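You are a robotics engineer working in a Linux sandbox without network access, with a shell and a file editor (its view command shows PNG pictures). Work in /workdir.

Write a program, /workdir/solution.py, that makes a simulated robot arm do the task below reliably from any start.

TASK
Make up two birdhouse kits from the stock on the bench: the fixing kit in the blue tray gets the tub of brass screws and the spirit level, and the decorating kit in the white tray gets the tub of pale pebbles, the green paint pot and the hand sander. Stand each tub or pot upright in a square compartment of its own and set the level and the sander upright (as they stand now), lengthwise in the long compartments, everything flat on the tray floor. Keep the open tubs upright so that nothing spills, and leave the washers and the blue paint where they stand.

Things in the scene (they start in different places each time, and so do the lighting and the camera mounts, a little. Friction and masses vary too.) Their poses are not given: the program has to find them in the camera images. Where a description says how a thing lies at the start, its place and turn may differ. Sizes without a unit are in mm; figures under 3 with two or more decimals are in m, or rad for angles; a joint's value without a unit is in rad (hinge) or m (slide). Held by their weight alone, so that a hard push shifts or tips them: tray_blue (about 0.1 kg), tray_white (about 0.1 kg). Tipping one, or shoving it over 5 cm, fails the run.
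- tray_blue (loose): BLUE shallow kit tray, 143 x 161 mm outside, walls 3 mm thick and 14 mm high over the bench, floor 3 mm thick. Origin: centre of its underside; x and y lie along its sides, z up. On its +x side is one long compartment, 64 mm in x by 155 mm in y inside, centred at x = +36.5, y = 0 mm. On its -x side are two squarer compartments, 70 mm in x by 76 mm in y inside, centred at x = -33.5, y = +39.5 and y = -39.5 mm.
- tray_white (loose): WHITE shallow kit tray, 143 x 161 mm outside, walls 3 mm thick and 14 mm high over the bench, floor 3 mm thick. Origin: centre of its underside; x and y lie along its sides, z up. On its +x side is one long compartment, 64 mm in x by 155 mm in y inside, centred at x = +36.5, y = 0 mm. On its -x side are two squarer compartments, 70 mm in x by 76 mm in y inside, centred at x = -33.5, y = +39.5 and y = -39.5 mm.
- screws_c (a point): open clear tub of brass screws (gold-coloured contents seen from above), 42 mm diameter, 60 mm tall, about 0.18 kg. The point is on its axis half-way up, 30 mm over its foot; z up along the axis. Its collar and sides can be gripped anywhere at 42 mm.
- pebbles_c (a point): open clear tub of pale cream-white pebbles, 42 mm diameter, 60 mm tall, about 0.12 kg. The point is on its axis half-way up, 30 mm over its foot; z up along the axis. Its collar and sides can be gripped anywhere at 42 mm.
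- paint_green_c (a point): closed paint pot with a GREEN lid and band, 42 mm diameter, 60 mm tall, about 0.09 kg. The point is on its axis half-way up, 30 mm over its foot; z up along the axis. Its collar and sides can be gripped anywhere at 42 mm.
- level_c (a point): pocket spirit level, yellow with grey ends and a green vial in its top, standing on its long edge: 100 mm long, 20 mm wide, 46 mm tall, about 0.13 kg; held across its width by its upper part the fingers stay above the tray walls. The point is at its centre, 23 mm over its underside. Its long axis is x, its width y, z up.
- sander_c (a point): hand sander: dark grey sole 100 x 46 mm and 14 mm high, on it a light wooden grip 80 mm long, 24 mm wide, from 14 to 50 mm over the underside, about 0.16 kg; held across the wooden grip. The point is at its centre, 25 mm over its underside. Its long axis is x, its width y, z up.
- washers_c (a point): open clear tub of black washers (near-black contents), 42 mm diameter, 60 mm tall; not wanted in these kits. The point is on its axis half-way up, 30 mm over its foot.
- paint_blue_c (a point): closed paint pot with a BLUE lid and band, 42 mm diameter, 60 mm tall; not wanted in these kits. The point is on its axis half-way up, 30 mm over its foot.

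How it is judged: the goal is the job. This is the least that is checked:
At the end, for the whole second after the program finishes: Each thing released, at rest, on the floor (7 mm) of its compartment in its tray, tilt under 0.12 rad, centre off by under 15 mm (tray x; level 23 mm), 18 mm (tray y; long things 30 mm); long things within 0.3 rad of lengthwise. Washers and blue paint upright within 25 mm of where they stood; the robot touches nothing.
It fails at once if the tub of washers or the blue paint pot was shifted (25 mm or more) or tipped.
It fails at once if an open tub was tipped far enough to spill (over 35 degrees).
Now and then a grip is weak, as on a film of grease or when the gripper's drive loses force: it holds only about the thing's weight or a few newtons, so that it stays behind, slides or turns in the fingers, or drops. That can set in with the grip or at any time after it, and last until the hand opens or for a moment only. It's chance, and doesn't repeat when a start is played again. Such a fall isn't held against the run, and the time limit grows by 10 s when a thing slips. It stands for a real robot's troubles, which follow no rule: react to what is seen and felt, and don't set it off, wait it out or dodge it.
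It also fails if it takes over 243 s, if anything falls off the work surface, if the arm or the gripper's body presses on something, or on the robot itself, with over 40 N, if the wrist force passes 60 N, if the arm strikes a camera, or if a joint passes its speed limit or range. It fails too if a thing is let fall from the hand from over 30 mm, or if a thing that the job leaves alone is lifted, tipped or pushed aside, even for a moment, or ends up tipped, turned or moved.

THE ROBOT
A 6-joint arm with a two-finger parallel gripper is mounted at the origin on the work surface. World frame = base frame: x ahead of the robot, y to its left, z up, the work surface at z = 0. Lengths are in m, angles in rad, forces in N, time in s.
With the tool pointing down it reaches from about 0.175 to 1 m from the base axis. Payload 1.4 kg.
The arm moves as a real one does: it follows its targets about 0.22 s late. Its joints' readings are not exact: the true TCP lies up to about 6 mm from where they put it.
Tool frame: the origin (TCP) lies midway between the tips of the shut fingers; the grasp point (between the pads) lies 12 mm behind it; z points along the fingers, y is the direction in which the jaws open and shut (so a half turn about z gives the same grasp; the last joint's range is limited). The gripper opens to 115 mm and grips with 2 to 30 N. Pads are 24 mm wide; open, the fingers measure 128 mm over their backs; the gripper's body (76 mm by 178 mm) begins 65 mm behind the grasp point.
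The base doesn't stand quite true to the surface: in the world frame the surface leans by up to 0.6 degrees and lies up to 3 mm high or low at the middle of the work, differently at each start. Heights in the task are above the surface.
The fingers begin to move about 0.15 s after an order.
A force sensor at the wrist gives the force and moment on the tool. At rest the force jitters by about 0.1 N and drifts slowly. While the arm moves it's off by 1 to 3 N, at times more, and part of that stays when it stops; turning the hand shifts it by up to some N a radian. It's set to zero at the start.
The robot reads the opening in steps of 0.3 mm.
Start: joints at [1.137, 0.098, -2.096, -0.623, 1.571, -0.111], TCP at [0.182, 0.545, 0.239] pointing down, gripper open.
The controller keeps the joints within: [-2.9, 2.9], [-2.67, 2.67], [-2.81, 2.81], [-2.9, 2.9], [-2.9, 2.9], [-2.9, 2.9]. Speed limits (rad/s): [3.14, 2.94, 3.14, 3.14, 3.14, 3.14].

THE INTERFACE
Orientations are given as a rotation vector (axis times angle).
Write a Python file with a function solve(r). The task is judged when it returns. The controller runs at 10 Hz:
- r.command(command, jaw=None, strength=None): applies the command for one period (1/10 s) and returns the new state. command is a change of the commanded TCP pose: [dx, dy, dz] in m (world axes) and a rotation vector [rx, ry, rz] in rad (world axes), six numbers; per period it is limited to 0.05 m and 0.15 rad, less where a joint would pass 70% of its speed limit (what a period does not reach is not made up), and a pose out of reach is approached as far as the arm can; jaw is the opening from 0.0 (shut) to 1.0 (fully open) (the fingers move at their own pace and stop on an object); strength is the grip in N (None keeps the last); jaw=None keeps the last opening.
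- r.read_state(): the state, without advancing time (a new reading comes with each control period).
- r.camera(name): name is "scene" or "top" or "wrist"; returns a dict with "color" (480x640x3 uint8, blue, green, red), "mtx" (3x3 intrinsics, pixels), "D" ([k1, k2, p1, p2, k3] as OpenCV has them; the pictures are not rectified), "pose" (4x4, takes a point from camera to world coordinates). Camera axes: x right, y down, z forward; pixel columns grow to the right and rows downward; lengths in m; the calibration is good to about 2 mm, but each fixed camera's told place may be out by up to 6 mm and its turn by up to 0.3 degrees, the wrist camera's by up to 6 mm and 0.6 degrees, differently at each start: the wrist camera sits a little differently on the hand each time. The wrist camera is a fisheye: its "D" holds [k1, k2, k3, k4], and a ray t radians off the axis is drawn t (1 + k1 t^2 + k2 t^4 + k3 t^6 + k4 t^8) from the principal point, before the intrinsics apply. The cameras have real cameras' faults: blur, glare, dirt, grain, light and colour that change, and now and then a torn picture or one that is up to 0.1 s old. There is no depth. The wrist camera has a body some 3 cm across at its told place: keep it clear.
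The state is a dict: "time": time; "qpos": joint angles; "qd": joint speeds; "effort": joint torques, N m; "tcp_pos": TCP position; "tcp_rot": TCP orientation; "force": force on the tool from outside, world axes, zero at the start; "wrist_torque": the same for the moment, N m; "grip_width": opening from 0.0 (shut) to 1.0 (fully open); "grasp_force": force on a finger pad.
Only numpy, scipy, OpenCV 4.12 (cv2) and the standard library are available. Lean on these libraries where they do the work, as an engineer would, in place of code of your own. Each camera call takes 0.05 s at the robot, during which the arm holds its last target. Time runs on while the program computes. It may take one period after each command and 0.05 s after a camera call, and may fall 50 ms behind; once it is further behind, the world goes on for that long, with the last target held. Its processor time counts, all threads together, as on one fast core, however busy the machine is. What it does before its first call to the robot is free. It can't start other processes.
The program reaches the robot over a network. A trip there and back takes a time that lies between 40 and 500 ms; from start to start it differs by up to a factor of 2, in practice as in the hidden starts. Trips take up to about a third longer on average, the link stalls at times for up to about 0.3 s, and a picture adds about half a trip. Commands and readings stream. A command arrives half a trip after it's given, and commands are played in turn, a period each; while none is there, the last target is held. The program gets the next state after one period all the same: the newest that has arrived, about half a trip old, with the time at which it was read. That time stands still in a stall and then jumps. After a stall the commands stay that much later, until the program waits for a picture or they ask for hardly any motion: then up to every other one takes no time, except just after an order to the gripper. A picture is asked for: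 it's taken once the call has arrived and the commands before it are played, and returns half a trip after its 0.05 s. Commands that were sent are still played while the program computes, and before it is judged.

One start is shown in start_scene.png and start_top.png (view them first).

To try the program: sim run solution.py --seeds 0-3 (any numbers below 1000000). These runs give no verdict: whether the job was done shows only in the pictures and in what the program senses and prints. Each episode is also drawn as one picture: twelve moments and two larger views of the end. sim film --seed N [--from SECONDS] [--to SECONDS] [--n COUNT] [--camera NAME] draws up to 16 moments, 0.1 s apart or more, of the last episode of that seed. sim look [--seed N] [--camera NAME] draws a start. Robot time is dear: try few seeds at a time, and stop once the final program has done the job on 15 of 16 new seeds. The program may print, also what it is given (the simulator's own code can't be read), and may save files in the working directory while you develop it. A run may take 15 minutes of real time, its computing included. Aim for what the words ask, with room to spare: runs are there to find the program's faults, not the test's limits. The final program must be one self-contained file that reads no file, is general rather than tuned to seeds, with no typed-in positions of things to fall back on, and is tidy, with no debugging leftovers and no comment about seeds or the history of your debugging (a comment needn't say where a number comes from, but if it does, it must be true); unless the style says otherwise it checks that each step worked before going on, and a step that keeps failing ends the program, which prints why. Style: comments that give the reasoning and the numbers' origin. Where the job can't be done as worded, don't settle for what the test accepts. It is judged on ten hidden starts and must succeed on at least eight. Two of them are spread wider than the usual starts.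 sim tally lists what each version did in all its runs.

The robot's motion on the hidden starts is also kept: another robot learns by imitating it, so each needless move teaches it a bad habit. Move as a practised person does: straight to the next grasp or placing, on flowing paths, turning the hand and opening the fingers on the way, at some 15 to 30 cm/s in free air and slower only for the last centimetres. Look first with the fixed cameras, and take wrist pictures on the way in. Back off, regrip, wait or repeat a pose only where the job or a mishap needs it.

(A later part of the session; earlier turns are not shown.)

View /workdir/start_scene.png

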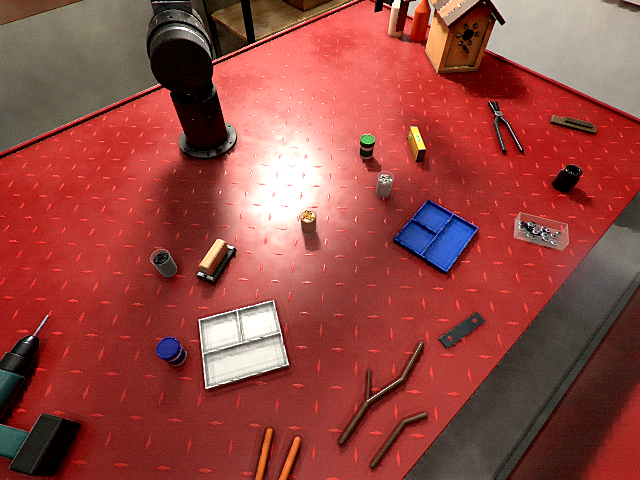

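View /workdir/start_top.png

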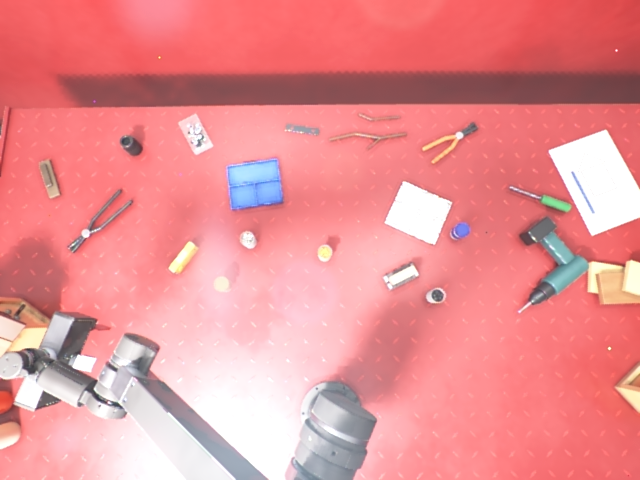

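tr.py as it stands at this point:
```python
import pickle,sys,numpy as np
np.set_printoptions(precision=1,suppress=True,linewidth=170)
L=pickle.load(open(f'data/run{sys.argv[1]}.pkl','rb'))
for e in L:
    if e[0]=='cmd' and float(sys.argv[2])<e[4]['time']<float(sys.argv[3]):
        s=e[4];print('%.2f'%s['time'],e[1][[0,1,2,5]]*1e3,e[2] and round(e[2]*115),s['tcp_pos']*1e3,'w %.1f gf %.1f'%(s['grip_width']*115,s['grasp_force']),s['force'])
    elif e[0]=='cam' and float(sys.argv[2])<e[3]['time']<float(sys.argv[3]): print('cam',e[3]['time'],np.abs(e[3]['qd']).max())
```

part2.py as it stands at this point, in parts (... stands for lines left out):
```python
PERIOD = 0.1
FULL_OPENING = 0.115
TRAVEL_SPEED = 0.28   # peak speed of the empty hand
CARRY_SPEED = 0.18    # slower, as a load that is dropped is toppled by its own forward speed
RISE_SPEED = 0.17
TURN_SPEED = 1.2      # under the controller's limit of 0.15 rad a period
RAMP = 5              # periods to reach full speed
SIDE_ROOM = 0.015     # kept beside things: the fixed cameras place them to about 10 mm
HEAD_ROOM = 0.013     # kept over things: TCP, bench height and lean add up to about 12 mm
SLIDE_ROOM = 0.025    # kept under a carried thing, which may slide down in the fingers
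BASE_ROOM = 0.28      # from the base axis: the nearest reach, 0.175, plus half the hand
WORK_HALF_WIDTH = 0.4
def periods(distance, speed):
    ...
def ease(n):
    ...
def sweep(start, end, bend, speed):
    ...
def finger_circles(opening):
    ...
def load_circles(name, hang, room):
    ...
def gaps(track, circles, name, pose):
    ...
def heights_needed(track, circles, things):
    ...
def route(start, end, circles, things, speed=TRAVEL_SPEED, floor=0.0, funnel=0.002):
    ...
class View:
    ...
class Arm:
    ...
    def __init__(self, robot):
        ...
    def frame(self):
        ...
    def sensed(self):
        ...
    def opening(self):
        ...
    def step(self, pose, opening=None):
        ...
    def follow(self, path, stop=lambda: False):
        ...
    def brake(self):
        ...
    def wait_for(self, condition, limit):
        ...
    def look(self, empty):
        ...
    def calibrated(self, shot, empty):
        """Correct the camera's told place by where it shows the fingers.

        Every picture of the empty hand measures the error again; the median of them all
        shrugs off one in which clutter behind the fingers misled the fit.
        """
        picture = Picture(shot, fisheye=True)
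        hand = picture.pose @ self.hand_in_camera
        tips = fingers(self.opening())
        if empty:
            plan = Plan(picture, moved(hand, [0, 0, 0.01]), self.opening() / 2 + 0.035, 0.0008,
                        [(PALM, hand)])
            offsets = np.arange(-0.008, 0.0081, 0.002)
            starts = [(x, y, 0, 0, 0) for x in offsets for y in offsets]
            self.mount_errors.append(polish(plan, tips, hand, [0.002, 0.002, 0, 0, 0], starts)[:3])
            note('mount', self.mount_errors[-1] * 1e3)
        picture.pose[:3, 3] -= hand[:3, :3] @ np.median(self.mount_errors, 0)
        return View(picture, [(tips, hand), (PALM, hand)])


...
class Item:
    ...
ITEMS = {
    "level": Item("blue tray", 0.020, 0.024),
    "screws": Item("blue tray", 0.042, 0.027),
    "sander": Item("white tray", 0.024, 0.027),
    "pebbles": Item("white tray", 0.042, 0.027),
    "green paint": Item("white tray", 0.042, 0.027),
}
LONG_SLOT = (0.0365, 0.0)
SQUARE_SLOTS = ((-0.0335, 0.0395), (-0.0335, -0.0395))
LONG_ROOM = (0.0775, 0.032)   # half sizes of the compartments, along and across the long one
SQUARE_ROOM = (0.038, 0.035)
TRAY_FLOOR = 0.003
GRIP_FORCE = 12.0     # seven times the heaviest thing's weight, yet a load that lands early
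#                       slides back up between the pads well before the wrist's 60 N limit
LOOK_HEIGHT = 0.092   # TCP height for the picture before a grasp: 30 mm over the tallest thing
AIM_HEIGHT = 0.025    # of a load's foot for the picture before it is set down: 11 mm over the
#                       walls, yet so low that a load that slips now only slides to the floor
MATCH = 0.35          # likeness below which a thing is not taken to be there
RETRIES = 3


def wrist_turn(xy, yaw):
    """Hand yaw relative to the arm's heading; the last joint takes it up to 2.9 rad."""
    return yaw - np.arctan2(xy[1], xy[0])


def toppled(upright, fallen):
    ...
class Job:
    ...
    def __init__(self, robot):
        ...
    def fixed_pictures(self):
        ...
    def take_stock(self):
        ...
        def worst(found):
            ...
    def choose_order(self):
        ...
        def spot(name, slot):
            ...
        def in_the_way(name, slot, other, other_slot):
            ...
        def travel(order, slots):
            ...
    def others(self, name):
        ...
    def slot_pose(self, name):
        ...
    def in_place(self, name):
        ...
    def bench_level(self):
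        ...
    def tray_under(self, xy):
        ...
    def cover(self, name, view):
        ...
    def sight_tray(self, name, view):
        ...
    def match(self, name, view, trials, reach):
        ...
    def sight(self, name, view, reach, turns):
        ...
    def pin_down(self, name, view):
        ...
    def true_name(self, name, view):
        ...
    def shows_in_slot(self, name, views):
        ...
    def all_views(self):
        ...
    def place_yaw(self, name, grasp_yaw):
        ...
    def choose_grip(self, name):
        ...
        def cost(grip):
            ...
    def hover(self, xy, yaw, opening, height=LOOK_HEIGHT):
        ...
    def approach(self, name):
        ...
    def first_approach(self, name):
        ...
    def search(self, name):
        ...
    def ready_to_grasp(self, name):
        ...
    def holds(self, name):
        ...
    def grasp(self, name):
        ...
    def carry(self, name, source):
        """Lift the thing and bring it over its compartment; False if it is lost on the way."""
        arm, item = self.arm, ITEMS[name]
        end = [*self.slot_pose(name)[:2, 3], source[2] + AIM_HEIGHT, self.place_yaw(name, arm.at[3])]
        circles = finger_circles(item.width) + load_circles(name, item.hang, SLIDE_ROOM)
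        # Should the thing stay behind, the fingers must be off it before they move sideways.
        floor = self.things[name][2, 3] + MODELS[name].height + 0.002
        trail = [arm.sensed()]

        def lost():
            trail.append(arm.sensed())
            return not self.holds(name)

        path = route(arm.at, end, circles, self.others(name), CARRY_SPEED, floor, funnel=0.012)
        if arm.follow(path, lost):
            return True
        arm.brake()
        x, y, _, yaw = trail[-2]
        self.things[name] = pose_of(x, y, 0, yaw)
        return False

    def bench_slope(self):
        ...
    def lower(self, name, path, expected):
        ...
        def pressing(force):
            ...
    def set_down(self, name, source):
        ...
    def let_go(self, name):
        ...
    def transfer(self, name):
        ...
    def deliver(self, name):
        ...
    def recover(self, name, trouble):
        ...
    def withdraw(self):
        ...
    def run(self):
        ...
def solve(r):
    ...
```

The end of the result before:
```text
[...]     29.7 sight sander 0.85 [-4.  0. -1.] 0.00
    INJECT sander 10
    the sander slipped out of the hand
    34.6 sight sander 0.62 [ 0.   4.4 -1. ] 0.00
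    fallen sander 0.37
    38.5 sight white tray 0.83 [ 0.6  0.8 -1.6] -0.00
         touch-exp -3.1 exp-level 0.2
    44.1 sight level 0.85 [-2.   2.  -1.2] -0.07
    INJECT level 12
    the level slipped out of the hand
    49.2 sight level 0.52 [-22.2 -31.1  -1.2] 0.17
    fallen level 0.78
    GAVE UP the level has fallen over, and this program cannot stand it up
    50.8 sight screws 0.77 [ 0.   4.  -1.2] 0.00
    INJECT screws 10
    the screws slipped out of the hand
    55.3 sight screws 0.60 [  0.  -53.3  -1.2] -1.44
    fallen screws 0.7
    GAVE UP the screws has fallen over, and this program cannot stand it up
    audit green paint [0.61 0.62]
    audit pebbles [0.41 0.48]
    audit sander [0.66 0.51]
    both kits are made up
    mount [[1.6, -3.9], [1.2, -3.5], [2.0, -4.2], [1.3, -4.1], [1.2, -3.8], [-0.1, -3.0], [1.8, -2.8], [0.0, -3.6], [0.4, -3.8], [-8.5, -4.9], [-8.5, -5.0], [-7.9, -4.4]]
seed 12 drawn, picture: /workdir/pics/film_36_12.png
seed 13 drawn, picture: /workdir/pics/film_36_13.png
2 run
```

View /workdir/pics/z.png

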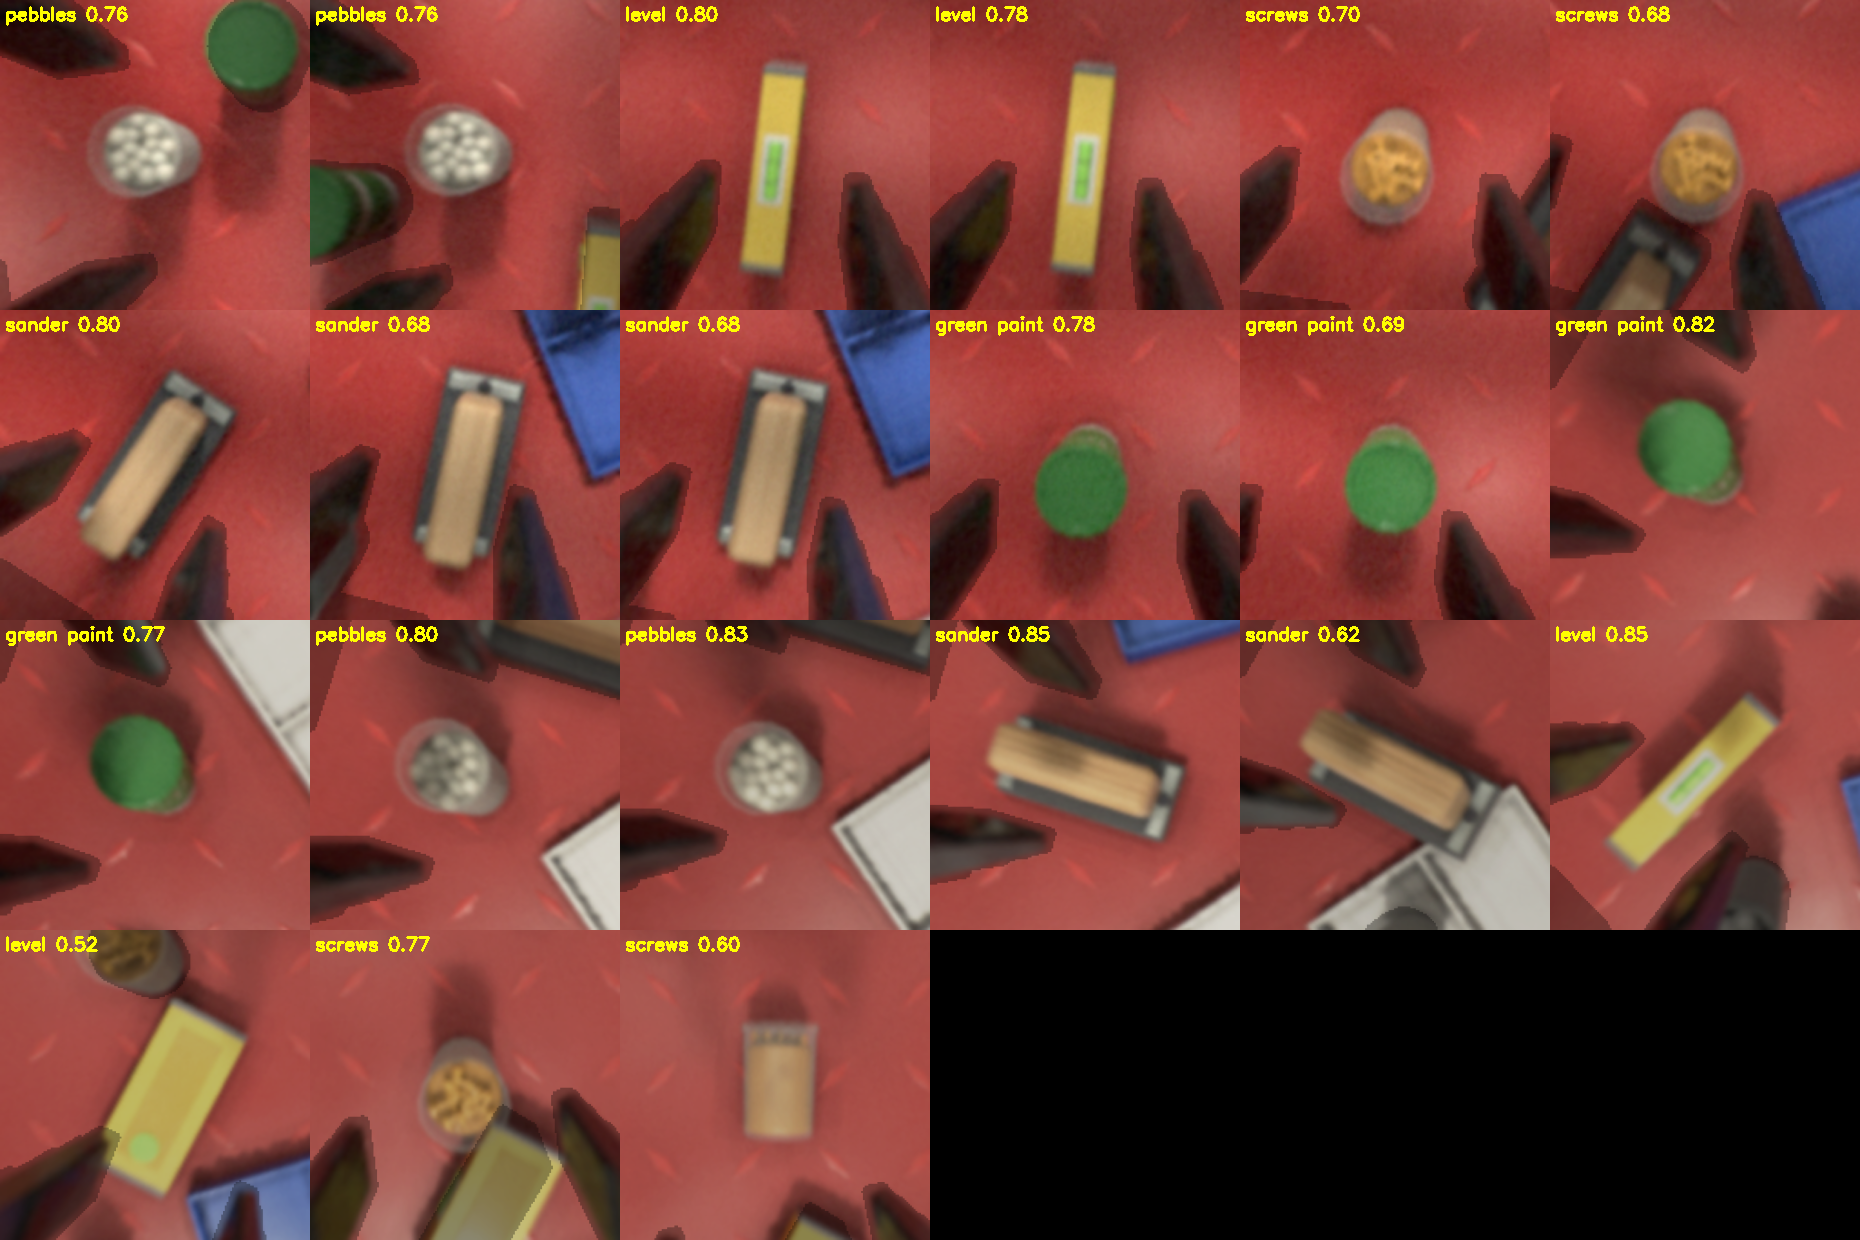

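```bash
cd /workdir; python3 tr.py 12 52.6 54.8; echo; python3 tr.py 12 11.5 17
```

```text
52.66 [0. 0. 0. 0.] None [526.4 -89.5  45.7] w 53.9 gf 0.0 [0.  0.1 1.1]
52.76 [0. 0. 0. 0.] None [526.2 -89.   35.7] w 53.9 gf 0.0 [0.6 0.4 0.3]
52.86 [0. 0. 0. 0.] None [526.4 -88.9  30.5] w 53.9 gf 0.0 [0.8 0.6 0.3]
52.96 [0. 0. 0. 0.] None [527.1 -89.1  29.1] w 43.1 gf 0.0 [0.4 0.3 0.1]
53.06 [0. 0. 0. 0.] None [527.8 -89.2  29.1] w 27.8 gf 0.0 [0.5 0.1 0.6]
53.16 [0. 0. 0. 0.] None [528.  -89.2  29.1] w 23.8 gf 12.0 [-0.6  0.4  2.6]
53.26 [0.  0.  0.4 0. ] None [528.3 -89.3  29.1] w 23.8 gf 12.0 [-1.3  0.7  5.4]
53.36 [0. 0. 3. 0.] None [528.5 -89.4  29.1] w 23.8 gf 12.0 [-1.7  0.6  7.4]
53.46 [0.  0.  6.6 0. ] None [528.6 -89.4  29.1] w 23.8 gf 12.0 [-1.4  0.9  7.4]
53.56 [ 0.3  0.3  9.2 -1.3] None [528.6 -89.4  29.1] w 23.8 gf 12.0 [-1.6  0.6  7.5]
53.66 [  2.5   2.5   9.2 -10.9] None [528.4 -89.3  29. ] w 23.8 gf 12.0 [ 0.5 -0.   1.4]
53.76 [  6.    5.9   6.6 -26.4] None [527.3 -89.   29.8] w 23.8 gf 12.0 [ 0.4  0.7 -1.5]
53.86 [  9.5   9.4   3.  -41.9] None [527.  -88.9  34.6] w 23.8 gf 12.0 [ 0.1  0.2 -1.3]
53.96 [ 11.7  11.6   0.4 -51.5] None [527.7 -88.4  42.9] w 23.8 gf 12.0 [ 0.5 -0.1 -1.3]
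54.06 [ 12.   11.9   0.  -52.8] None [530.  -86.3  52. ] w 9.4 gf 0.0 [0.  0.5 0.1]
54.16 [  7.2   7.1   0.  -31.7] None [535.4 -81.8  59.8] w 1.1 gf 0.0 [-0.   0.2  0. ]
54.26 [  2.4   2.4   0.  -10.6] None [543.5 -74.3  64.6] w 0.6 gf 0.0 [ 0.7 -0.1 -0.1]
54.36 [-0.5 -0.5  0.4  2.1] None [553.8 -64.6  67.5] w 0.6 gf 0.0 [ 0.2 -0.2  0.4]
54.46 [-4.  -3.9  2.9 17.2] None [564.4 -54.3  68.5] w 0.6 gf 0.0 [-0.2  0.2 -0.2]
54.56 [-8.9 -8.8  6.  38.6] None [572.6 -46.1  68.5] w 0.6 gf 0.0 [ 1.1  0.3 -0.2]
54.66 [-12.4 -12.2   7.4  53.7] 54 [576.9 -41.3  68.4] w 0.6 gf 0.0 [ 0.4 -0.  -0. ]
54.75 [-12.4 -12.2   6.   53.7] 54 [577.5 -40.1  68. ] w 0.6 gf 0.0 [ 0.3 -0.2 -0.1]

11.59 [12.6 -6.1  0.4 -0.2] None [485.4 207.   42.3] w 41.7 gf 12.0 [-0.1  0.3 -0.2]
11.69 [15.4 -7.6  0.  -0.2] None [486.5 206.8  51.6] w 41.7 gf 12.0 [-0.3  0.8 -0.9]
11.79 [15.8 -7.7  0.  -0.2] None [488.9 205.4  58.9] w 41.7 gf 12.0 [-0.8  0.9 -0.9]
11.89 [15.8 -7.7  0.  -0.2] None [495.5 202.4  63.4] w 41.7 gf 12.0 [-0.2  0.9 -1.2]
11.98 [15.8 -7.7  0.  -0.2] None [505.3 198.   65.5] w 41.7 gf 12.0 [-0.1  0.2 -1. ]
12.09 [15.8 -7.7  0.  -0.2] None [519.7 191.   66. ] w 41.7 gf 12.0 [ 0.3  0.5 -0.7]
12.18 [15.8 -7.7  0.  -0.2] None [533.  184.3  65.5] w 41.7 gf 12.0 [-0.4  0.5 -1.1]
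12.29 [15.4 -7.6  0.  -0.2] None [549.5 176.   65.1] w 41.7 gf 12.0 [ 0.4  0.8 -0.7]
12.39 [12.6 -6.1 -0.3 -0.2] None [565.1 168.3  65.1] w 41.7 gf 12.0 [-0.2  0.4 -1.2]
12.49 [ 7.9 -3.9 -2.3 -0.1] None [580.9 160.6  65.1] w 41.7 gf 12.0 [ 0.4  0.9 -0.3]
12.59 [ 3.3 -1.6 -4.4 -0. ] None [596.6 152.8  65.1] w 41.7 gf 12.0 [-0.4  1.7 -0.5]
12.69 [ 0.4 -0.2 -4.4 -0. ] None [611.8 145.3  65. ] w 41.7 gf 12.0 [-0.2  0.9 -1.2]
12.79 [ 0.   0.  -2.3  0. ] None [625.1 138.9  64.7] w 41.7 gf 12.0 [-0.2  0.4 -0.3]
12.89 [ 0.   0.  -0.3  0. ] None [634.6 134.2  63.2] w 41.7 gf 12.0 [ 0.6  0.9 -0.1]
12.99 [0. 0. 0. 0.] None [639.5 131.6  59.9] w 41.7 gf 12.0 [ 0.6  0.5 -1.2]
13.09 [0. 0. 0. 0.] None [641.1 130.5  55.8] w 41.7 gf 12.0 [ 0.1  0.3 -0.7]
cam 13.5 0.0033935304456767924
13.69 [-0.1  0.1  0.   0. ] None [643.8 129.7  52.1] w 41.7 gf 12.0 [-0.2  0.3 -0.6]
13.79 [-0.7  0.5 -0.3  0. ] None [643.8 129.7  51.9] w 41.7 gf 12.0 [-0.2  0.4 -0.9]
13.89 [-1.3  0.9 -2.4  0. ] None [643.8 129.7  51.9] w 41.7 gf 12.0 [-0.2  0.5 -0.5]
13.99 [-1.3  0.9 -5.   0. ] None [643.8 129.7  51.9] w 41.7 gf 12.0 [-0.1  0.4 -0.7]
14.09 [-0.7  0.5 -6.1  0. ] None [643.9 129.7  51.9] w 41.7 gf 12.0 [-0.1  0.6 -0.8]
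14.18 [-0.1  0.1 -5.   0. ] None [644.1 129.7  52. ] w 41.7 gf 12.0 [ 0.1  0.5 -0.7]
14.29 [ 0.   0.  -2.4  0. ] None [643.3 130.1  50.3] w 41.7 gf 12.0 [ 0.2  0.  -0.3]
14.39 [ 0.   0.  -0.3  0. ] None [641.7 131.   46.2] w 41.7 gf 12.0 [-0.1  0.3 -0.7]
14.49 [0. 0. 0. 0.] None [640.3 131.8  40.6] w 41.7 gf 12.0 [-0.3  0.6 -0.7]
14.59 [0. 0. 0. 0.] None [639.5 132.2  35.4] w 41.7 gf 12.0 [ 0.2  0.5 -0.9]
14.69 [0. 0. 0. 0.] None [639.1 132.4  32. ] w 41.7 gf 12.0 [-0.1  0.7 -1.1]
14.79 [ 0.   0.  -1.2  0. ] None [639.6 132.5  31.4] w 41.7 gf 12.0 [-0.6  0.1  3.3]
14.89 [0.  0.  1.6 0. ] None [639.7 132.5  31.4] w 41.7 gf 12.0 [-0.8  0.1  2.9]
14.99 [0. 0. 0. 0.] 62 [639.8 132.6  31.4] w 41.7 gf 12.0 [-0.6 -0.4  3.4]
15.09 [0. 0. 0. 0.] None [639.9 132.6  31.1] w 41.7 gf 12.0 [-0.5 -0.8  3.5]
15.19 [0. 0. 0. 0.] None [639.8 132.6  30.5] w 41.7 gf 12.0 [ 0.1 -0.4  3.1]
15.29 [0. 0. 0. 0.] None [639.8 132.6  30.5] w 42.0 gf 1.7 [0.3 0.1 0.8]
15.39 [0. 0. 0. 0.] None [639.3 132.7  30.1] w 52.8 gf 0.0 [-0.1  0.4 -0. ]
15.49 [0.  0.  0.4 0. ] None [639.3 132.8  30.1] w 60.7 gf 0.0 [0.1 0.4 0.3]
15.59 [0.  0.  3.4 0. ] None [639.3 132.7  30.1] w 61.9 gf 0.0 [-0.   0.5  0.1]
15.69 [0.  0.  7.9 0. ] None [639.3 132.8  30.2] w 61.9 gf 0.0 [-0.1  0.5  0.2]
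15.79 [ 0.   0.  11.9  0. ] None [639.4 132.8  30.6] w 61.9 gf 0.0 [0.1 0.6 0.1]
15.89 [-0.2  0.3 13.5 -2.7] None [639.4 132.8  31.4] w 61.9 gf 0.0 [-0.1  0.5 -0.1]
15.99 [ -1.3   2.8  11.9 -22.9] None [639.2 132.7  33.9] w 61.9 gf 0.0 [-0.   0.6 -0.2]
16.09 [ -3.2   6.7   7.9 -55.5] 50 [639.  132.7  39.9] w 61.9 gf 0.0 [ 0.3  0.8 -0.2]
16.19 [ -5.1  10.7   3.4 -88.1] 50 [639.3 132.7  50. ] w 61.9 gf 0.0 [-0.   0.3 -0. ]
16.29 [  -6.3   13.1    0.4 -108.3] 50 [639.6 133.2  62.7] w 61.9 gf 0.0 [-0.2  0.1  0.2]
16.39 [  -6.4   13.4    0.  -111. ] 50 [639.1 135.6  74.9] w 61.9 gf 0.0 [0.6 0.5 0.4]
16.49 [  -6.4   13.4    0.  -111. ] 50 [636.8 140.9  84.2] w 52.8 gf 0.0 [0.3 0.3 0.4]
16.59 [  -6.4   13.4    0.  -111. ] 50 [632.8 149.6  89.9] w 50.2 gf 0.0 [0.3 0.7 0.6]
16.69 [  -6.4   13.4    0.  -111. ] 50 [627.2 160.8  92.2] w 49.9 gf 0.0 [ 1.  -0.7  0.7]
16.79 [  -6.4   13.4    0.  -111. ] 50 [620.8 173.3  92.7] w 49.9 gf 0.0 [-0.1 -0.6  0.2]
16.89 [  -6.4   13.4    0.  -111. ] 50 [614.1 186.3  92.6] w 49.9 gf 0.0 [-0.   0.4  0.7]
16.99 [  -6.4   13.4    0.  -111. ] 50 [607.7 199.7  92.7] w 49.9 gf 0.0 [-0.2  0.2  0. ]
```

```bash
cd /workdir; python3 - <<'E'
s=open('part2.py').read()
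def rep(a,b):
    global s
    assert s.count(a)>=1,a; s=s.replace(a,b)
rep('''            offsets = np.arange(-0.008, 0.0081, 0.002)
            starts = [(x, y, 0, 0, 0) for x in offsets for y in offsets]
''','''            # The first picture has bare bench behind the fingers, and tries the whole range
            # that 6 mm and 0.6 degrees allow; later ones start from what is known.
            if self.mount_errors:
                starts = [(*np.median(self.mount_errors, 0), 0, 0)]
            else:
                offsets = np.linspace(-0.008, 0.008, 9)
                starts = [(x, y, 0, 0, 0) for x in offsets for y in offsets]
''')
rep("MODELS[name].height + 0.002","MODELS[name].height + 0.01")
rep("< 2.6","< WRIST_RANGE")
rep("RETRIES = 3","WRIST_RANGE = 2.4     # of the last joint's 2.9, leaving room for the corrections at a grasp\nRETRIES = 3")
rep("""; the last joint takes it up to 2.9 rad.""",", which is what the last joint has to supply.")
open('part2.py','w').write(s)
E
cat > build.sh <<'E'
cat part1.py part2.py > work.py; grep -v "^ *note(" work.py > solution.py
E
sh build.sh; cat -n solution.py; awk 'length>100{print FILENAME": "FNR}' solution.py; python3 -m pyflakes solution.py
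```

```text
     1	"""Make up two birdhouse kits: find the stock, then pick and place it piece by piece.
     2	
     3	The two fixed cameras say what stands where, to about a centimetre.  One wrist picture on
     4	the way in to each grasp, and one on the way in to each compartment, refine that relative
     5	to the hand, so that the errors of the cameras' mounts and of the joint readings drop out.
     6	All recognition compares the pictures with drawings of simple solid models.
     7	
     8	Units are m, rad, N and s; only the models are written in mm, as the task gives them.
     9	"""
    10	import functools
    11	import itertools
    12	import math
    13	import os
    14	from dataclasses import dataclass
    15	
    16	# The time of all threads is charged, and these small arrays gain nothing from more than one.
    17	os.environ["OPENBLAS_NUM_THREADS"] = "1"
    18	
    19	import cv2
    20	import numpy as np
    21	from numpy.lib.stride_tricks import sliding_window_view
    22	from scipy import ndimage, optimize
    23	from scipy.spatial.transform import Rotation
    24	
    25	cv2.setNumThreads(1)
    26	
    27	
    28	class GiveUp(Exception):
    29	    """A step that keeps failing, or a state that the arm cannot put right."""
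    30	
    31	
    32	# ---------------------------------------------------------------------------- geometry
    33	
    34	def pose_of(x, y, z=0.0, yaw=0.0, pitch=0.0):
    35	    """4x4 pose: pitched about y, then turned about the vertical."""
    36	    c, s, cp, sp = np.cos(yaw), np.sin(yaw), np.cos(pitch), np.sin(pitch)
    37	    return np.array([[c * cp, -s, c * sp, x], [s * cp, c, s * sp, y],
    38	                     [-sp, 0, cp, z], [0, 0, 0, 1]])
    39	
    40	
    41	def moved(pose, points):
    42	    return np.asarray(points) @ pose[:3, :3].T + pose[:3, 3]
    43	
    44	
    45	def yaw_of(pose):
    46	    """Heading of a pose, read from its y axis, which a pitch leaves level."""
    47	    return np.arctan2(-pose[0, 1], pose[1, 1])
    48	
    49	
    50	def nearest(angle, to, period=np.pi):
    51	    """Of the angles that equal `angle` up to whole periods, the one closest to `to`."""
    52	    return to + (angle - to + period / 2) % period - period / 2
    53	
    54	
    55	# ------------------------------------------------------------------------------ models
    56	
    57	class Model:
    58	    """Upright prisms, kept as convex faces in the order that paints a view from above."""
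    59	
    60	    def __init__(self, *prisms, height=None):
    61	        faces = []
    62	        for outline, z0, z1, top, side in prisms:
    63	            foot, head = (np.c_[outline, np.full(len(outline), z)] / 1000 for z in (z0, z1))
    64	            faces += [(z1, 0, np.vstack([foot, head]), side), (z1, 1, head, top)]
    65	        faces.sort(key=lambda face: face[:2])
    66	        looks = list(dict.fromkeys((face[3], face[1]) for face in faces))
    67	        self.colours = np.array([colour for colour, _ in looks], float)
    68	        self.faces_up = np.array([up for _, up in looks], bool)
    69	        self.points = np.vstack([face[2] for face in faces])
    70	        ends = np.cumsum([len(face[2]) for face in faces])
    71	        self.faces = [(slice(end - len(face[2]), end), 1 + looks.index((face[3], face[1])))
    72	                      for face, end in zip(faces, ends)]
    73	        self.half = np.abs(self.points[:, :2]).max(0)
    74	        self.height = height / 1000 if height else self.points[:, 2].max()
    75	
    76	
    77	def box(length, width, x=0.0, y=0.0):
    78	    return np.array([[1, 1], [-1, 1], [-1, -1], [1, -1]]) * [length / 2, width / 2] + [x, y]
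    79	
    80	
    81	def disc(radius):
    82	    turn = np.linspace(0, 2 * np.pi, 20, endpoint=False)
    83	    return radius * np.c_[np.cos(turn), np.sin(turn)]
    84	
    85	
    86	def tub(fill, contents, side):
    87	    """Only the filled part of a clear tub shows well; the collar is a faint ring."""
    88	    return Model((disc(18.5), 0, fill, side, side), (disc(16), fill, fill + 1, contents, side),
    89	                 height=60)
    90	
    91	
    92	def pot(lid, band):
    93	    pale = (170, 160, 150)
    94	    return Model((disc(19.5), 0, 10, pale, pale), (disc(19.5), 10, 36, band, band),
    95	                 (disc(19.5), 36, 48, pale, pale), (disc(21), 48, 60, lid, band))
    96	
    97	
    98	def tray(lit, shaded):
    99	    walls = [box(3, 161, x) for x in (-70, 3, 70)] + [box(143, 3, 0, y) for y in (-79, 79)]
   100	    walls.append(box(70, 3, -33.5))
   101	    return Model((box(143, 161), 0, 3, lit, shaded), *[(w, 3, 14, lit, shaded) for w in walls])
   102	
   103	
   104	# Sizes are the task's; colours (red, green, blue) and the inner details of tubs, pots and
   105	# vial are judged by eye from the cameras' pictures.
   106	BENCH_GREEN = 60
   107	MODELS = {
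   108	    "blue tray": tray((60, 95, 205), (35, 55, 150)),
   109	    "white tray": tray((240, 238, 235), (175, 165, 155)),
   110	    "level": Model((box(100, 20), 0, 45.9, (140, 130, 125), (165, 130, 50)),
   111	                   (box(94, 20), 45.9, 46, (240, 215, 70), (165, 130, 50)),
   112	                   (box(32, 14), 46, 46.1, (190, 230, 140), (165, 130, 50))),
   113	    "sander": Model((box(100, 46), 0, 14, (65, 60, 60), (35, 30, 30)),
   114	                    (box(80, 24), 14, 50, (240, 190, 130), (170, 115, 65))),
   115	    "green paint": pot((60, 155, 65), (35, 90, 30)),
   116	    "blue paint": pot((50, 65, 190), (25, 30, 115)),
   117	    "screws": tub(42, (205, 145, 65), (165, 115, 75)),
   118	    "washers": tub(42, (45, 42, 42), (90, 80, 80)),
   119	    "pebbles": tub(45, (225, 215, 205), (165, 150, 142)),
   120	}
   121	TRAYS = ("blue tray", "white tray")
   122	LONG = ("level", "sander")
   123	ROUND = ("green paint", "blue paint", "screws", "washers", "pebbles")
   124	RADIUS = 0.021
   125	
   126	
   127	def fingers(opening):
   128	    """The two fingers in the hand's frame (origin at the TCP, z up), `opening` apart."""
   129	    dark = (45, 30, 30)
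   130	    return Model(*[(box(24, thick, 0, side * (opening * 500 + thick / 2)), z0, z1, dark, dark)
   131	                   for side in (1, -1)
   132	                   for z0, z1, thick in ((0, 15, 5.5), (15, 30, 6.5), (30, 48, 8), (48, 80, 10))])
   133	
   134	
   135	# What the gripper's body hides from the wrist camera, as a plate at the fingers' root.
   136	PALM = Model((box(200, 400, -88), 76, 77, (0, 0, 0), (0, 0, 0)))
   137	
   138	
   139	def gap(name, pose, xy):
   140	    """Level distance from the points `xy` to the outline of a thing (0 inside it)."""
   141	    if name in ROUND:
   142	        return np.maximum(np.linalg.norm(xy - pose[:2, 3], axis=-1) - RADIUS, 0)
   143	    local = (xy - pose[:2, 3]) @ pose_of(0, 0, 0, yaw_of(pose))[:2, :2]
   144	    return np.linalg.norm(np.maximum(np.abs(local) - MODELS[name].half, 0), axis=-1)
   145	
   146	
   147	# ------------------------------------------------------------------------------ vision
   148	
   149	def features(rgb):
   150	    """Redness, yellowness and log brightness.
   151	
   152	    The two hues tell things from the red bench and hardly change in a shadow, so they
   153	    weigh more than brightness.  The 60 keeps the grain of dark pixels from reading as hue.
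   154	    """
   155	    r, g, b = np.moveaxis(np.asarray(rgb, np.float32), -1, 0)
   156	    total = r + g + b + 60
   157	    return np.stack([(r - g) / total, 1.3 * (g - b) / total, 0.13 * np.log(total)], -1)
   158	
   159	
   160	def grown(mask, cells):
   161	    return cv2.distanceTransform(np.uint8(mask == 0), cv2.DIST_L2, 3) <= cells
   162	
   163	
   164	class Picture:
   165	    """A camera's picture with its calibration."""
   166	
   167	    def __init__(self, shot, fisheye=False):
   168	        self.rgb = cv2.cvtColor(cv2.GaussianBlur(shot["color"], (0, 0), 0.7), cv2.COLOR_BGR2RGB)
   169	        self.mtx, self.dist = np.array(shot["mtx"], float), np.array(shot["D"], float)
   170	        self.pose, self.fisheye = np.array(shot["pose"], float), fisheye
   171	
   172	    def pixels(self, grid):
   173	        """Pixel (column, row) of each of an array of world points."""
   174	        local = ((grid - self.pose[:3, 3]) @ self.pose[:3, :3]).reshape(-1, 1, 3)
   175	        local[..., 2] = np.maximum(local[..., 2], 1e-3)
   176	        project = cv2.fisheye.projectPoints if self.fisheye else cv2.projectPoints
   177	        found = project(local, np.zeros(3), np.zeros(3), self.mtx, self.dist)[0]
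   178	        return np.float32(found.reshape(*grid.shape[:-1], 2))
   179	
   180	
   181	class Plan:
   182	    """A square of a picture, redrawn on a level plane through `centre`.
   183	
   184	    This is the view of a distortion-free camera looking straight down from the same
   185	    place, so a model's faces stay convex polygons and shifting a thing shifts its image.
   186	    `cover` lists (model, pose) of whatever stands in the way; those cells are ignored.
   187	    """
   188	
   189	    def __init__(self, picture, centre, half, cell, cover=()):
   190	        self.eye, self.centre, self.cell = picture.pose[:3, 3], np.array(centre, float), cell
   191	        self.mid = int(np.ceil(half / cell))
   192	        steps = np.arange(-self.mid, self.mid + 1) * cell
   193	        east, north = np.meshgrid(steps, steps)
   194	        self.grid = self.centre + np.dstack([east, north, 0 * east])
   195	        # The lens map is smooth: project a coarse net of points and interpolate.
   196	        net = np.linspace(0, 2 * self.mid, 2 * self.mid // 4 + 2)
   197	        coarse = self.centre + np.dstack([*np.meshgrid(*[(net - self.mid) * cell] * 2),
   198	                                          np.zeros((len(net),) * 2)])
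   199	        where = np.float32(np.dstack([east, north]) / cell + self.mid) / np.float32(net[1])
   200	        pixels = cv2.remap(picture.pixels(coarse), where, None, cv2.INTER_LINEAR,
   201	                           borderMode=cv2.BORDER_REPLICATE)
   202	        self.rgb = cv2.remap(picture.rgb, pixels, None, cv2.INTER_LINEAR,
   203	                             borderMode=cv2.BORDER_REPLICATE)
   204	        self.feat = features(self.rgb)
   205	        self.seen = np.ones(east.shape, bool)
   206	        for model, pose in cover:
   207	            self.seen &= ~grown(self.draw(model, pose), 0.003 / cell)
   208	
   209	    def draw(self, model, pose):
   210	        """Label image of a model: 0 is the bench, k is the model's k-th colour."""
   211	        ray = moved(pose, model.points) - self.eye
   212	        scale = (self.centre[2] - self.eye[2]) / np.minimum(ray[:, 2:], -1e-3)
   213	        cells = (self.eye[:2] + ray[:, :2] * scale - self.centre[:2]) / self.cell + self.mid
   214	        cells = np.int32(np.round(cells * 16))
   215	        canvas = np.zeros(self.seen.shape, np.uint8)
   216	        for corners, label in model.faces:
   217	            cv2.fillConvexPoly(canvas, cv2.convexHull(cells[corners]), label, shift=4)
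   218	        return canvas
   219	
   220	    def median(self, area):
   221	        area = area & self.seen
   222	        return np.median(self.rgb[area if area.any() else ~area], 0)
   223	
   224	
   225	def palette(plan, model, ground):
   226	    """Expected features of each label, in the light that the plan shows.
   227	
   228	    `ground` is the (model, pose) of the tray that the thing stands in, None for the bench.
   229	    """
   230	    if ground:
   231	        backdrop = plan.median(plan.draw(*ground) > 0)
   232	        exposure = backdrop.max() / ground[0].colours.max()
   233	        return features([backdrop, *(model.colours * exposure)])
   234	    border = np.ones_like(plan.seen)
   235	    border[plan.mid // 2:-plan.mid // 2, plan.mid // 2:-plan.mid // 2] = False
   236	    backdrop = plan.median(border)
   237	    # Glare that pales the bench also pales a thing, its top more than its sides.
   238	    glare = np.clip((backdrop[1] - BENCH_GREEN) / (255 - BENCH_GREEN), 0, 1)
   239	    paling = glare * np.where(model.faces_up, 0.6, 0.25)[:, None]
   240	    return features([backdrop, *(model.colours + (255 - model.colours) * paling)])
   241	
   242	
   243	def likeness(plan, trials, n, ground):
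   244	    """Score [trial, dy, dx] of each (model, pose), shifted by up to n cells each way.
   245	
   246	    The score is the normalised correlation over the thing and 10 mm of bench around it,
   247	    which forgives exposure, less a charge for the wrong mean colour, which tells
   248	    things of one shape apart.  A clear match scores about 0.8, bare bench under 0.2.
   249	    """
   250	    palettes = {model: palette(plan, model, ground) for model in dict(trials)}
   251	    areas, cores, drawings = [], [], []
   252	    for model, pose in trials:
   253	        labels = plan.draw(model, pose)[n:-n, n:-n]
   254	        areas.append(grown(labels, 0.010 / plan.cell).ravel())
   255	        cores.append(labels.ravel() > 0)
   256	        drawings.append(cv2.GaussianBlur(palettes[model][labels], (0, 0), 0.7).reshape(-1, 3))
   257	    area, core, drawing = np.float32(areas), np.float32(cores), np.array(drawings)
   258	
   259	    def shifts(image):
   260	        return sliding_window_view(image, labels.shape).reshape((2 * n + 1) ** 2, -1).T
   261	
   262	    seen = shifts(np.float32(plan.seen))
   263	    count, core_count = area @ seen + 1e-3, core @ seen + 1e-3
   264	    spread = area @ shifts((plan.feat ** 2).sum(-1) * plan.seen)
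   265	    drawn_spread = (area * (drawing ** 2).sum(-1)) @ seen
   266	    agreement = miscolour = 0
   267	    for channel in range(3):
   268	        image, drawn = shifts(plan.feat[..., channel] * plan.seen), drawing[..., channel]
   269	        image_sum, drawn_sum = area @ image, (area * drawn) @ seen
   270	        spread -= image_sum ** 2 / count
   271	        drawn_spread -= drawn_sum ** 2 / count
   272	        agreement += (area * drawn) @ image - image_sum * drawn_sum / count
   273	        miscolour += ((core @ image - (core * drawn) @ seen) / core_count) ** 2
   274	    # The floor under the picture's spread keeps the bench's faint tread from matching.
   275	    norm = (np.maximum(spread, 0) + count * 0.035 ** 2) * np.maximum(drawn_spread, 1e-3)
   276	    score = agreement / np.sqrt(norm) - 0.7 * np.sqrt(miscolour)
   277	    score[core_count < 0.3 * core.sum(1, keepdims=True)] = 0
   278	    return score.reshape(-1, 2 * n + 1, 2 * n + 1)
   279	
   280	
   281	def standing(names, yaws=(0,)):
   282	    """Trials for `scan`: each of the things upright, at each of the yaws."""
   283	    return [(name, pose_of(0, 0, 0, yaw)) for name in names for yaw in yaws]
   284	
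   285	
   286	def lying(name):
   287	    """Trials for `scan`: the thing toppled onto its long side, in every direction."""
   288	    model = MODELS[name]
   289	    toppled = pose_of(-model.height / 2, 0, model.half[1], 0, np.pi / 2) @ pose_of(0, 0, 0, np.pi / 2)
< truncated lines 290-863 >
..., name, views):
   864	        """Does any of the views show the thing standing in its compartment?"""
   865	        slot, tray = self.slot_pose(name), ITEMS[name].tray
   866	        upright, fallen = (max(scan([view.picture], slot[:3, 3], trials, 0.018, 0.003,
   867	                                    self.cover(name, view), (MODELS[tray], self.things[tray]))[name][0]
   868	                               for view in views)
   869	                           for trials in (standing([name], [yaw_of(slot)]), lying(name)))
   870	        # Measured: an empty compartment scores under 0.1, pale pebbles on white 0.2 to 0.5
   871	        # and everything else over 0.45.
   872	        return upright > (0.14 if name == "pebbles" else 0.3) and not toppled(upright, fallen)
   873	
   874	    def all_views(self):
   875	        return [self.arm.look(empty=True)] + [View(picture, []) for picture in self.fixed_pictures()]
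   876	
   877	    # -- choosing the grip
   878	
   879	    def place_yaw(self, name, grasp_yaw):
   880	        """The hand's yaw over the compartment that takes the least turning."""
   881	        slot = self.slot_pose(name)
   882	        if name in LONG:
   883	            yaws = nearest(yaw_of(slot), 0) + np.pi * np.arange(-1, 2)
   884	        else:
   885	            # Any yaw will do for a round thing; these keep the tray in the camera's view.
   886	            yaws = nearest(yaw_of(slot) - np.pi / 2, 0) + np.linspace(-0.9, 0.9, 19)
   887	        return min((yaw for yaw in yaws if abs(wrist_turn(slot[:2, 3], yaw)) < WRIST_RANGE),
   888	                   key=lambda yaw: abs(yaw - grasp_yaw))
   889	
   890	    def choose_grip(self, name):
   891	        """(yaw, opening) that keeps the fingers off the neighbours with the least turning."""
   892	        pose, width = self.things[name], ITEMS[name].width
   893	        if name in LONG:
   894	            yaws = nearest(yaw_of(pose), 0) + np.pi * np.arange(-1, 2)
   895	        else:
   896	            yaws = self.arm.at[3] + np.radians(range(-180, 181, 10))
   897	
   898	        def cost(grip):
   899	            yaw, opening = grip
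   900	            track = np.array([[*pose[:2, 3], yaw]])
   901	            free = min(gaps(track, finger_circles(opening), *other).min()
   902	                       for other in self.others(name).items() if other[0] not in TRAYS)
   903	            turning = abs(yaw - self.arm.at[3]) + abs(self.place_yaw(name, yaw) - yaw)
   904	            return (turning + 0.3 * abs(wrist_turn(pose[:2, 3], yaw))
   905	                    + 200 * max(0.022 - free, 0) - 100 * opening)
   906	
   907	        return min(((yaw, width + spare) for yaw in yaws for spare in (0.030, 0.020)
   908	                    if abs(wrist_turn(pose[:2, 3], yaw)) < WRIST_RANGE), key=cost)
   909	
   910	    # -- steps
   911	
   912	    def hover(self, xy, yaw, opening, height=LOOK_HEIGHT):
   913	        """Take the empty hand over a place, setting the fingers once they are clear."""
   914	        arm = self.arm
   915	        for pose in route(arm.at, [*xy, height, yaw], finger_circles(arm.opening()), self.things):
   916	            arm.step(pose, opening if pose[2] > LOOK_HEIGHT - 0.01 else None)
   917	        arm.wait_for(lambda: abs(arm.opening() - opening) < 0.004, 1.5)
   918	
   919	    def approach(self, name):
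   920	        """Go over the thing and pin it down in a wrist picture; says if it was seen."""
   921	        self.hover(self.things[name][:2, 3], *self.choose_grip(name))
   922	        return self.pin_down(name, self.arm.look(empty=True))
   923	
   924	    def first_approach(self, name):
   925	        """The same, making sure on the way that the survey did not mix up two tubs or pots."""
   926	        for _ in range(2):
   927	            self.hover(self.things[name][:2, 3], *self.choose_grip(name))
   928	            view = self.arm.look(empty=True)
   929	            other = self.true_name(name, view) if name in ROUND else name
   930	            if other == name or self.tray_under(self.things[other][:2, 3]):
   931	                return self.pin_down(name, view)
   932	            print(f"what was taken for the {name} is the {other}")
   933	            self.things[name], self.things[other] = self.things[other], self.things[name]
   934	        raise GiveUp(f"the {name} cannot be told from the other tubs and pots")
   935	
   936	    def search(self, name):
   937	        """Find a thing that got away, from above the place where it was last known to be."""
   938	        tray = ITEMS[name].tray
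   939	        for height, reach in ((LOOK_HEIGHT, 0.08), (0.2, 0.16)):
   940	            self.hover(self.things[name][:2, 3], *self.choose_grip(name), height)
   941	            view = self.arm.look(empty=True)
   942	            fallen, _ = self.match(name, view, lying(name), reach)
   943	            upright = self.sight(name, view, reach, np.radians(range(-90, 90, 10)))
   944	            if toppled(upright, fallen):
   945	                raise GiveUp(f"the {name} has fallen over, and this program cannot stand it up")
   946	            if self.tray_under(self.things[name][:2, 3]) == tray:
   947	                self.sight_tray(tray, view)
   948	            # Anything of the right colour makes a weak match, so a find must be a good one.
   949	            if upright > MATCH + 0.1:
   950	                return
   951	            if self.shows_in_slot(name, self.all_views()):
   952	                self.things[name] = self.slot_pose(name)
   953	                return
   954	        raise GiveUp(f"the {name} is not standing anywhere near where it was lost")
   955	
   956	    def ready_to_grasp(self, name):
   957	        """Is the hand so near its place for the grasp that no closer look is needed?"""
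   958	        at, (yaw, _) = self.arm.at, self.choose_grip(name)
   959	        return (math.dist(at[:3], [*self.things[name][:2, 3], LOOK_HEIGHT]) < 0.025
   960	                and abs(yaw - at[3]) < 0.25)
   961	
   962	    def holds(self, name):
   963	        return abs(self.arm.opening() - ITEMS[name].width) < 0.005
   964	
   965	    def grasp(self, name):
   966	        """Go down over the thing and close; says if the fingers stopped at its width."""
   967	        arm, pose = self.arm, self.things[name]
   968	        yaw = nearest(yaw_of(pose), arm.at[3]) if name in LONG else arm.at[3]
   969	        # Part of the bench's apparent height is the camera's own error, so only part is used.
   970	        height = pose[2, 3] + ITEMS[name].hang + 0.6 * self.bench_level()
   971	        path = route(arm.at, [*pose[:2, 3], height, yaw], finger_circles(arm.opening()), self.things)
   972	        arm.follow(path[:-1])
   973	        # The fingers start 0.15 s after the order, about when the arm comes to rest.
   974	        arm.step(path[-1], opening=0)
   975	        arm.wait_for(lambda: arm.state["grasp_force"] > 0.5 and self.holds(name)
   976	                     or arm.opening() < ITEMS[name].width - 0.005, 1.5)
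   977	        return self.holds(name)
   978	
   979	    def carry(self, name, source):
   980	        """Lift the thing and bring it over its compartment; False if it is lost on the way."""
   981	        arm, item = self.arm, ITEMS[name]
   982	        end = [*self.slot_pose(name)[:2, 3], source[2] + AIM_HEIGHT, self.place_yaw(name, arm.at[3])]
   983	        circles = finger_circles(item.width) + load_circles(name, item.hang, SLIDE_ROOM)
   984	        # Should the thing stay behind, the fingers must be off it before they move sideways.
   985	        floor = self.things[name][2, 3] + MODELS[name].height + 0.01
   986	        trail = [arm.sensed()]
   987	
   988	        def lost():
   989	            trail.append(arm.sensed())
   990	            return not self.holds(name)
   991	
   992	        path = route(arm.at, end, circles, self.others(name), CARRY_SPEED, floor, funnel=0.012)
   993	        if arm.follow(path, lost):
   994	            return True
   995	        arm.brake()
   996	        x, y, _, yaw = trail[-2]
   997	        self.things[name] = pose_of(x, y, 0, yaw)
   998	        return False
   999	
  1000	    def bench_slope(self):
  1001	        """The bench's lean, fitted to how much higher things landed than they were lifted.
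  1002	
  1003	        The slope is at most 0.01; the ridge of 0.15 m is a touch's error (1 mm) over a
  1004	        usual slope (0.007).
  1005	        """
  1006	        runs = np.vstack([0.15 * np.eye(2), *[run for run, _ in self.touches]])
  1007	        rises = np.r_[0, 0, [rise for _, rise in self.touches]]
  1008	        return np.linalg.lstsq(runs, rises)[0]
  1009	
  1010	    def lower(self, name, path, expected):
  1011	        """Descend along `path`, then creep until the load touches; returns that height.
  1012	
  1013	        Returns None if the load is lost, or not felt by 12 mm under the `expected` height.
  1014	        """
  1015	        arm = self.arm
  1016	        unloaded = arm.state["force"][2]
  1017	
  1018	        def pressing(force):
  1019	            return arm.state["force"][2] - unloaded > force
  1020	
  1021	        # The sensor is off by up to 3 N while the arm moves fast, and by less in a creep.
  1022	        if arm.follow(path, lambda: pressing(5) or not self.holds(name)):
  1023	            for _ in range(40):
  1024	                height = arm.state["tcp_pos"][2]
  1025	                if pressing(2.5) or height < expected - 0.012 or not self.holds(name):
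  1026	                    break
  1027	                # Readings come late and the arm is stiff (measured: about 4 N/mm), so the
  1028	                # target never leads the reading by more than 4 mm.
  1029	                arm.step(arm.at - [0, 0, np.clip(arm.at[2] - height + 0.004, 0, 0.0012), 0])
  1030	        return arm.state["tcp_pos"][2] if pressing(2.5) and self.holds(name) else None
  1031	
  1032	    def set_down(self, name, source):
  1033	        """Aim by a wrist picture and lower the load; says if it was felt to land as expected."""
  1034	        arm, item = self.arm, ITEMS[name]
  1035	        circles = finger_circles(item.width) + load_circles(name, item.hang, 0.005)
  1036	        for second_try in (False, True):
  1037	            hover = arm.at
  1038	            self.things[name] = pose_of(*hover[:2], hover[2] - item.hang, hover[3])
  1039	            if not any(self.sight_tray(item.tray, arm.look(empty=False)) for _ in range(2)):
  1040	                print(f"the wrist camera does not show the {item.tray}: using its last known pose")
  1041	            if not self.holds(name):
  1042	                return False
  1043	            slot = self.slot_pose(name)
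  1044	            yaw = nearest(yaw_of(slot), arm.at[3]) if name in LONG else arm.at[3]
  1045	            run, level = slot[:2, 3] - source[:2], source[2] + TRAY_FLOOR
  1046	            expected = level + self.bench_slope() @ run
  1047	            path = route(arm.at, [*slot[:2, 3], expected + 0.001, yaw], circles, self.others(name))
  1048	            touch = self.lower(name, path, expected)
  1049	            self.things[name] = slot
  1050	            if touch is None:
  1051	                return False
  1052	            # A wall stands 11 mm over the floor.  A touch that early is on a wall, or the
  1053	            # load has slid or swung: aim once more, and if it comes again it is the load.
  1054	            landed = touch < expected + 0.008
  1055	            if landed or second_try:
  1056	                break
  1057	            arm.follow(route(arm.at, hover, circles, self.others(name)))
  1058	        if landed and not second_try:
  1059	            self.touches.append((run, touch - level))
  1060	        # Take the push back, or the hand would spring down as the fingers open.
  1061	        arm.step(np.array([*arm.at[:2], touch, arm.at[3]]))
  1062	        return landed and not second_try
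  1063	
  1064	    def let_go(self, name):
  1065	        opening = min(max(ITEMS[name].width, self.arm.opening()) + 0.02, FULL_OPENING)
  1066	        self.arm.step(self.arm.at, opening)
  1067	        if not self.arm.wait_for(lambda: self.arm.opening() > opening - 0.016, 2):
  1068	            raise GiveUp("the fingers do not open")
  1069	
  1070	    def transfer(self, name):
  1071	        """Grasp, carry, set down and let go; returns what went wrong, or None."""
  1072	        gripped = self.grasp(name)
  1073	        # Where the TCP was at the grasp, its height counted as if on the bare bench.
  1074	        source = self.arm.at[:3] - [0, 0, self.things[name][2, 3]]
  1075	        if not gripped:
  1076	            trouble = "was missed by the fingers"
  1077	        elif not self.carry(name, source):
  1078	            return "slipped out of the hand"
  1079	        else:
  1080	            trouble = None if self.set_down(name, source) else "was not felt to land cleanly"
  1081	        self.let_go(name)
  1082	        return trouble
  1083	
  1084	    def deliver(self, name):
  1085	        """Take one thing from the stock into its compartment."""
  1086	        trouble = self.transfer(name) if self.first_approach(name) else "was not where expected"
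  1087	        if trouble:
  1088	            self.recover(name, trouble)
  1089	
  1090	    def recover(self, name, trouble):
  1091	        """Find the thing again and repeat the transfer until it is in its compartment."""
  1092	        for retries_left in range(RETRIES, -1, -1):
  1093	            print(f"the {name} {trouble}")
  1094	            self.search(name)
  1095	            if self.in_place(name):
  1096	                return
  1097	            if not retries_left:
  1098	                raise GiveUp(f"the {name} is not in its compartment after {RETRIES} more tries")
  1099	            seen = self.ready_to_grasp(name) or self.approach(name)
  1100	            trouble = self.transfer(name) if seen else "was not where expected"
  1101	            if not trouble:
  1102	                return
  1103	
  1104	    def withdraw(self):
  1105	        self.hover(self.arm.at[:2], self.arm.at[3], self.arm.opening(), 0.14)
  1106	
  1107	    def run(self):
  1108	        for name in self.order:
  1109	            self.deliver(name)
  1110	        self.withdraw()
  1111	        views = self.all_views()
  1112	        for name in self.order:
  1113	            if not self.shows_in_slot(name, views):
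  1114	                self.recover(name, "does not show in its compartment")
  1115	                self.withdraw()
  1116	
  1117	
  1118	def solve(r):
  1119	    try:
  1120	        Job(r).run()
  1121	        print("both kits are made up")
  1122	    except GiveUp as reason:
  1123	        print(f"stopped: {reason}")
solution.py: 289
solution.py: 421
solution.py: 767
solution.py: 867
solution.py: 875
solution.py: 971
solution.py: 982
```

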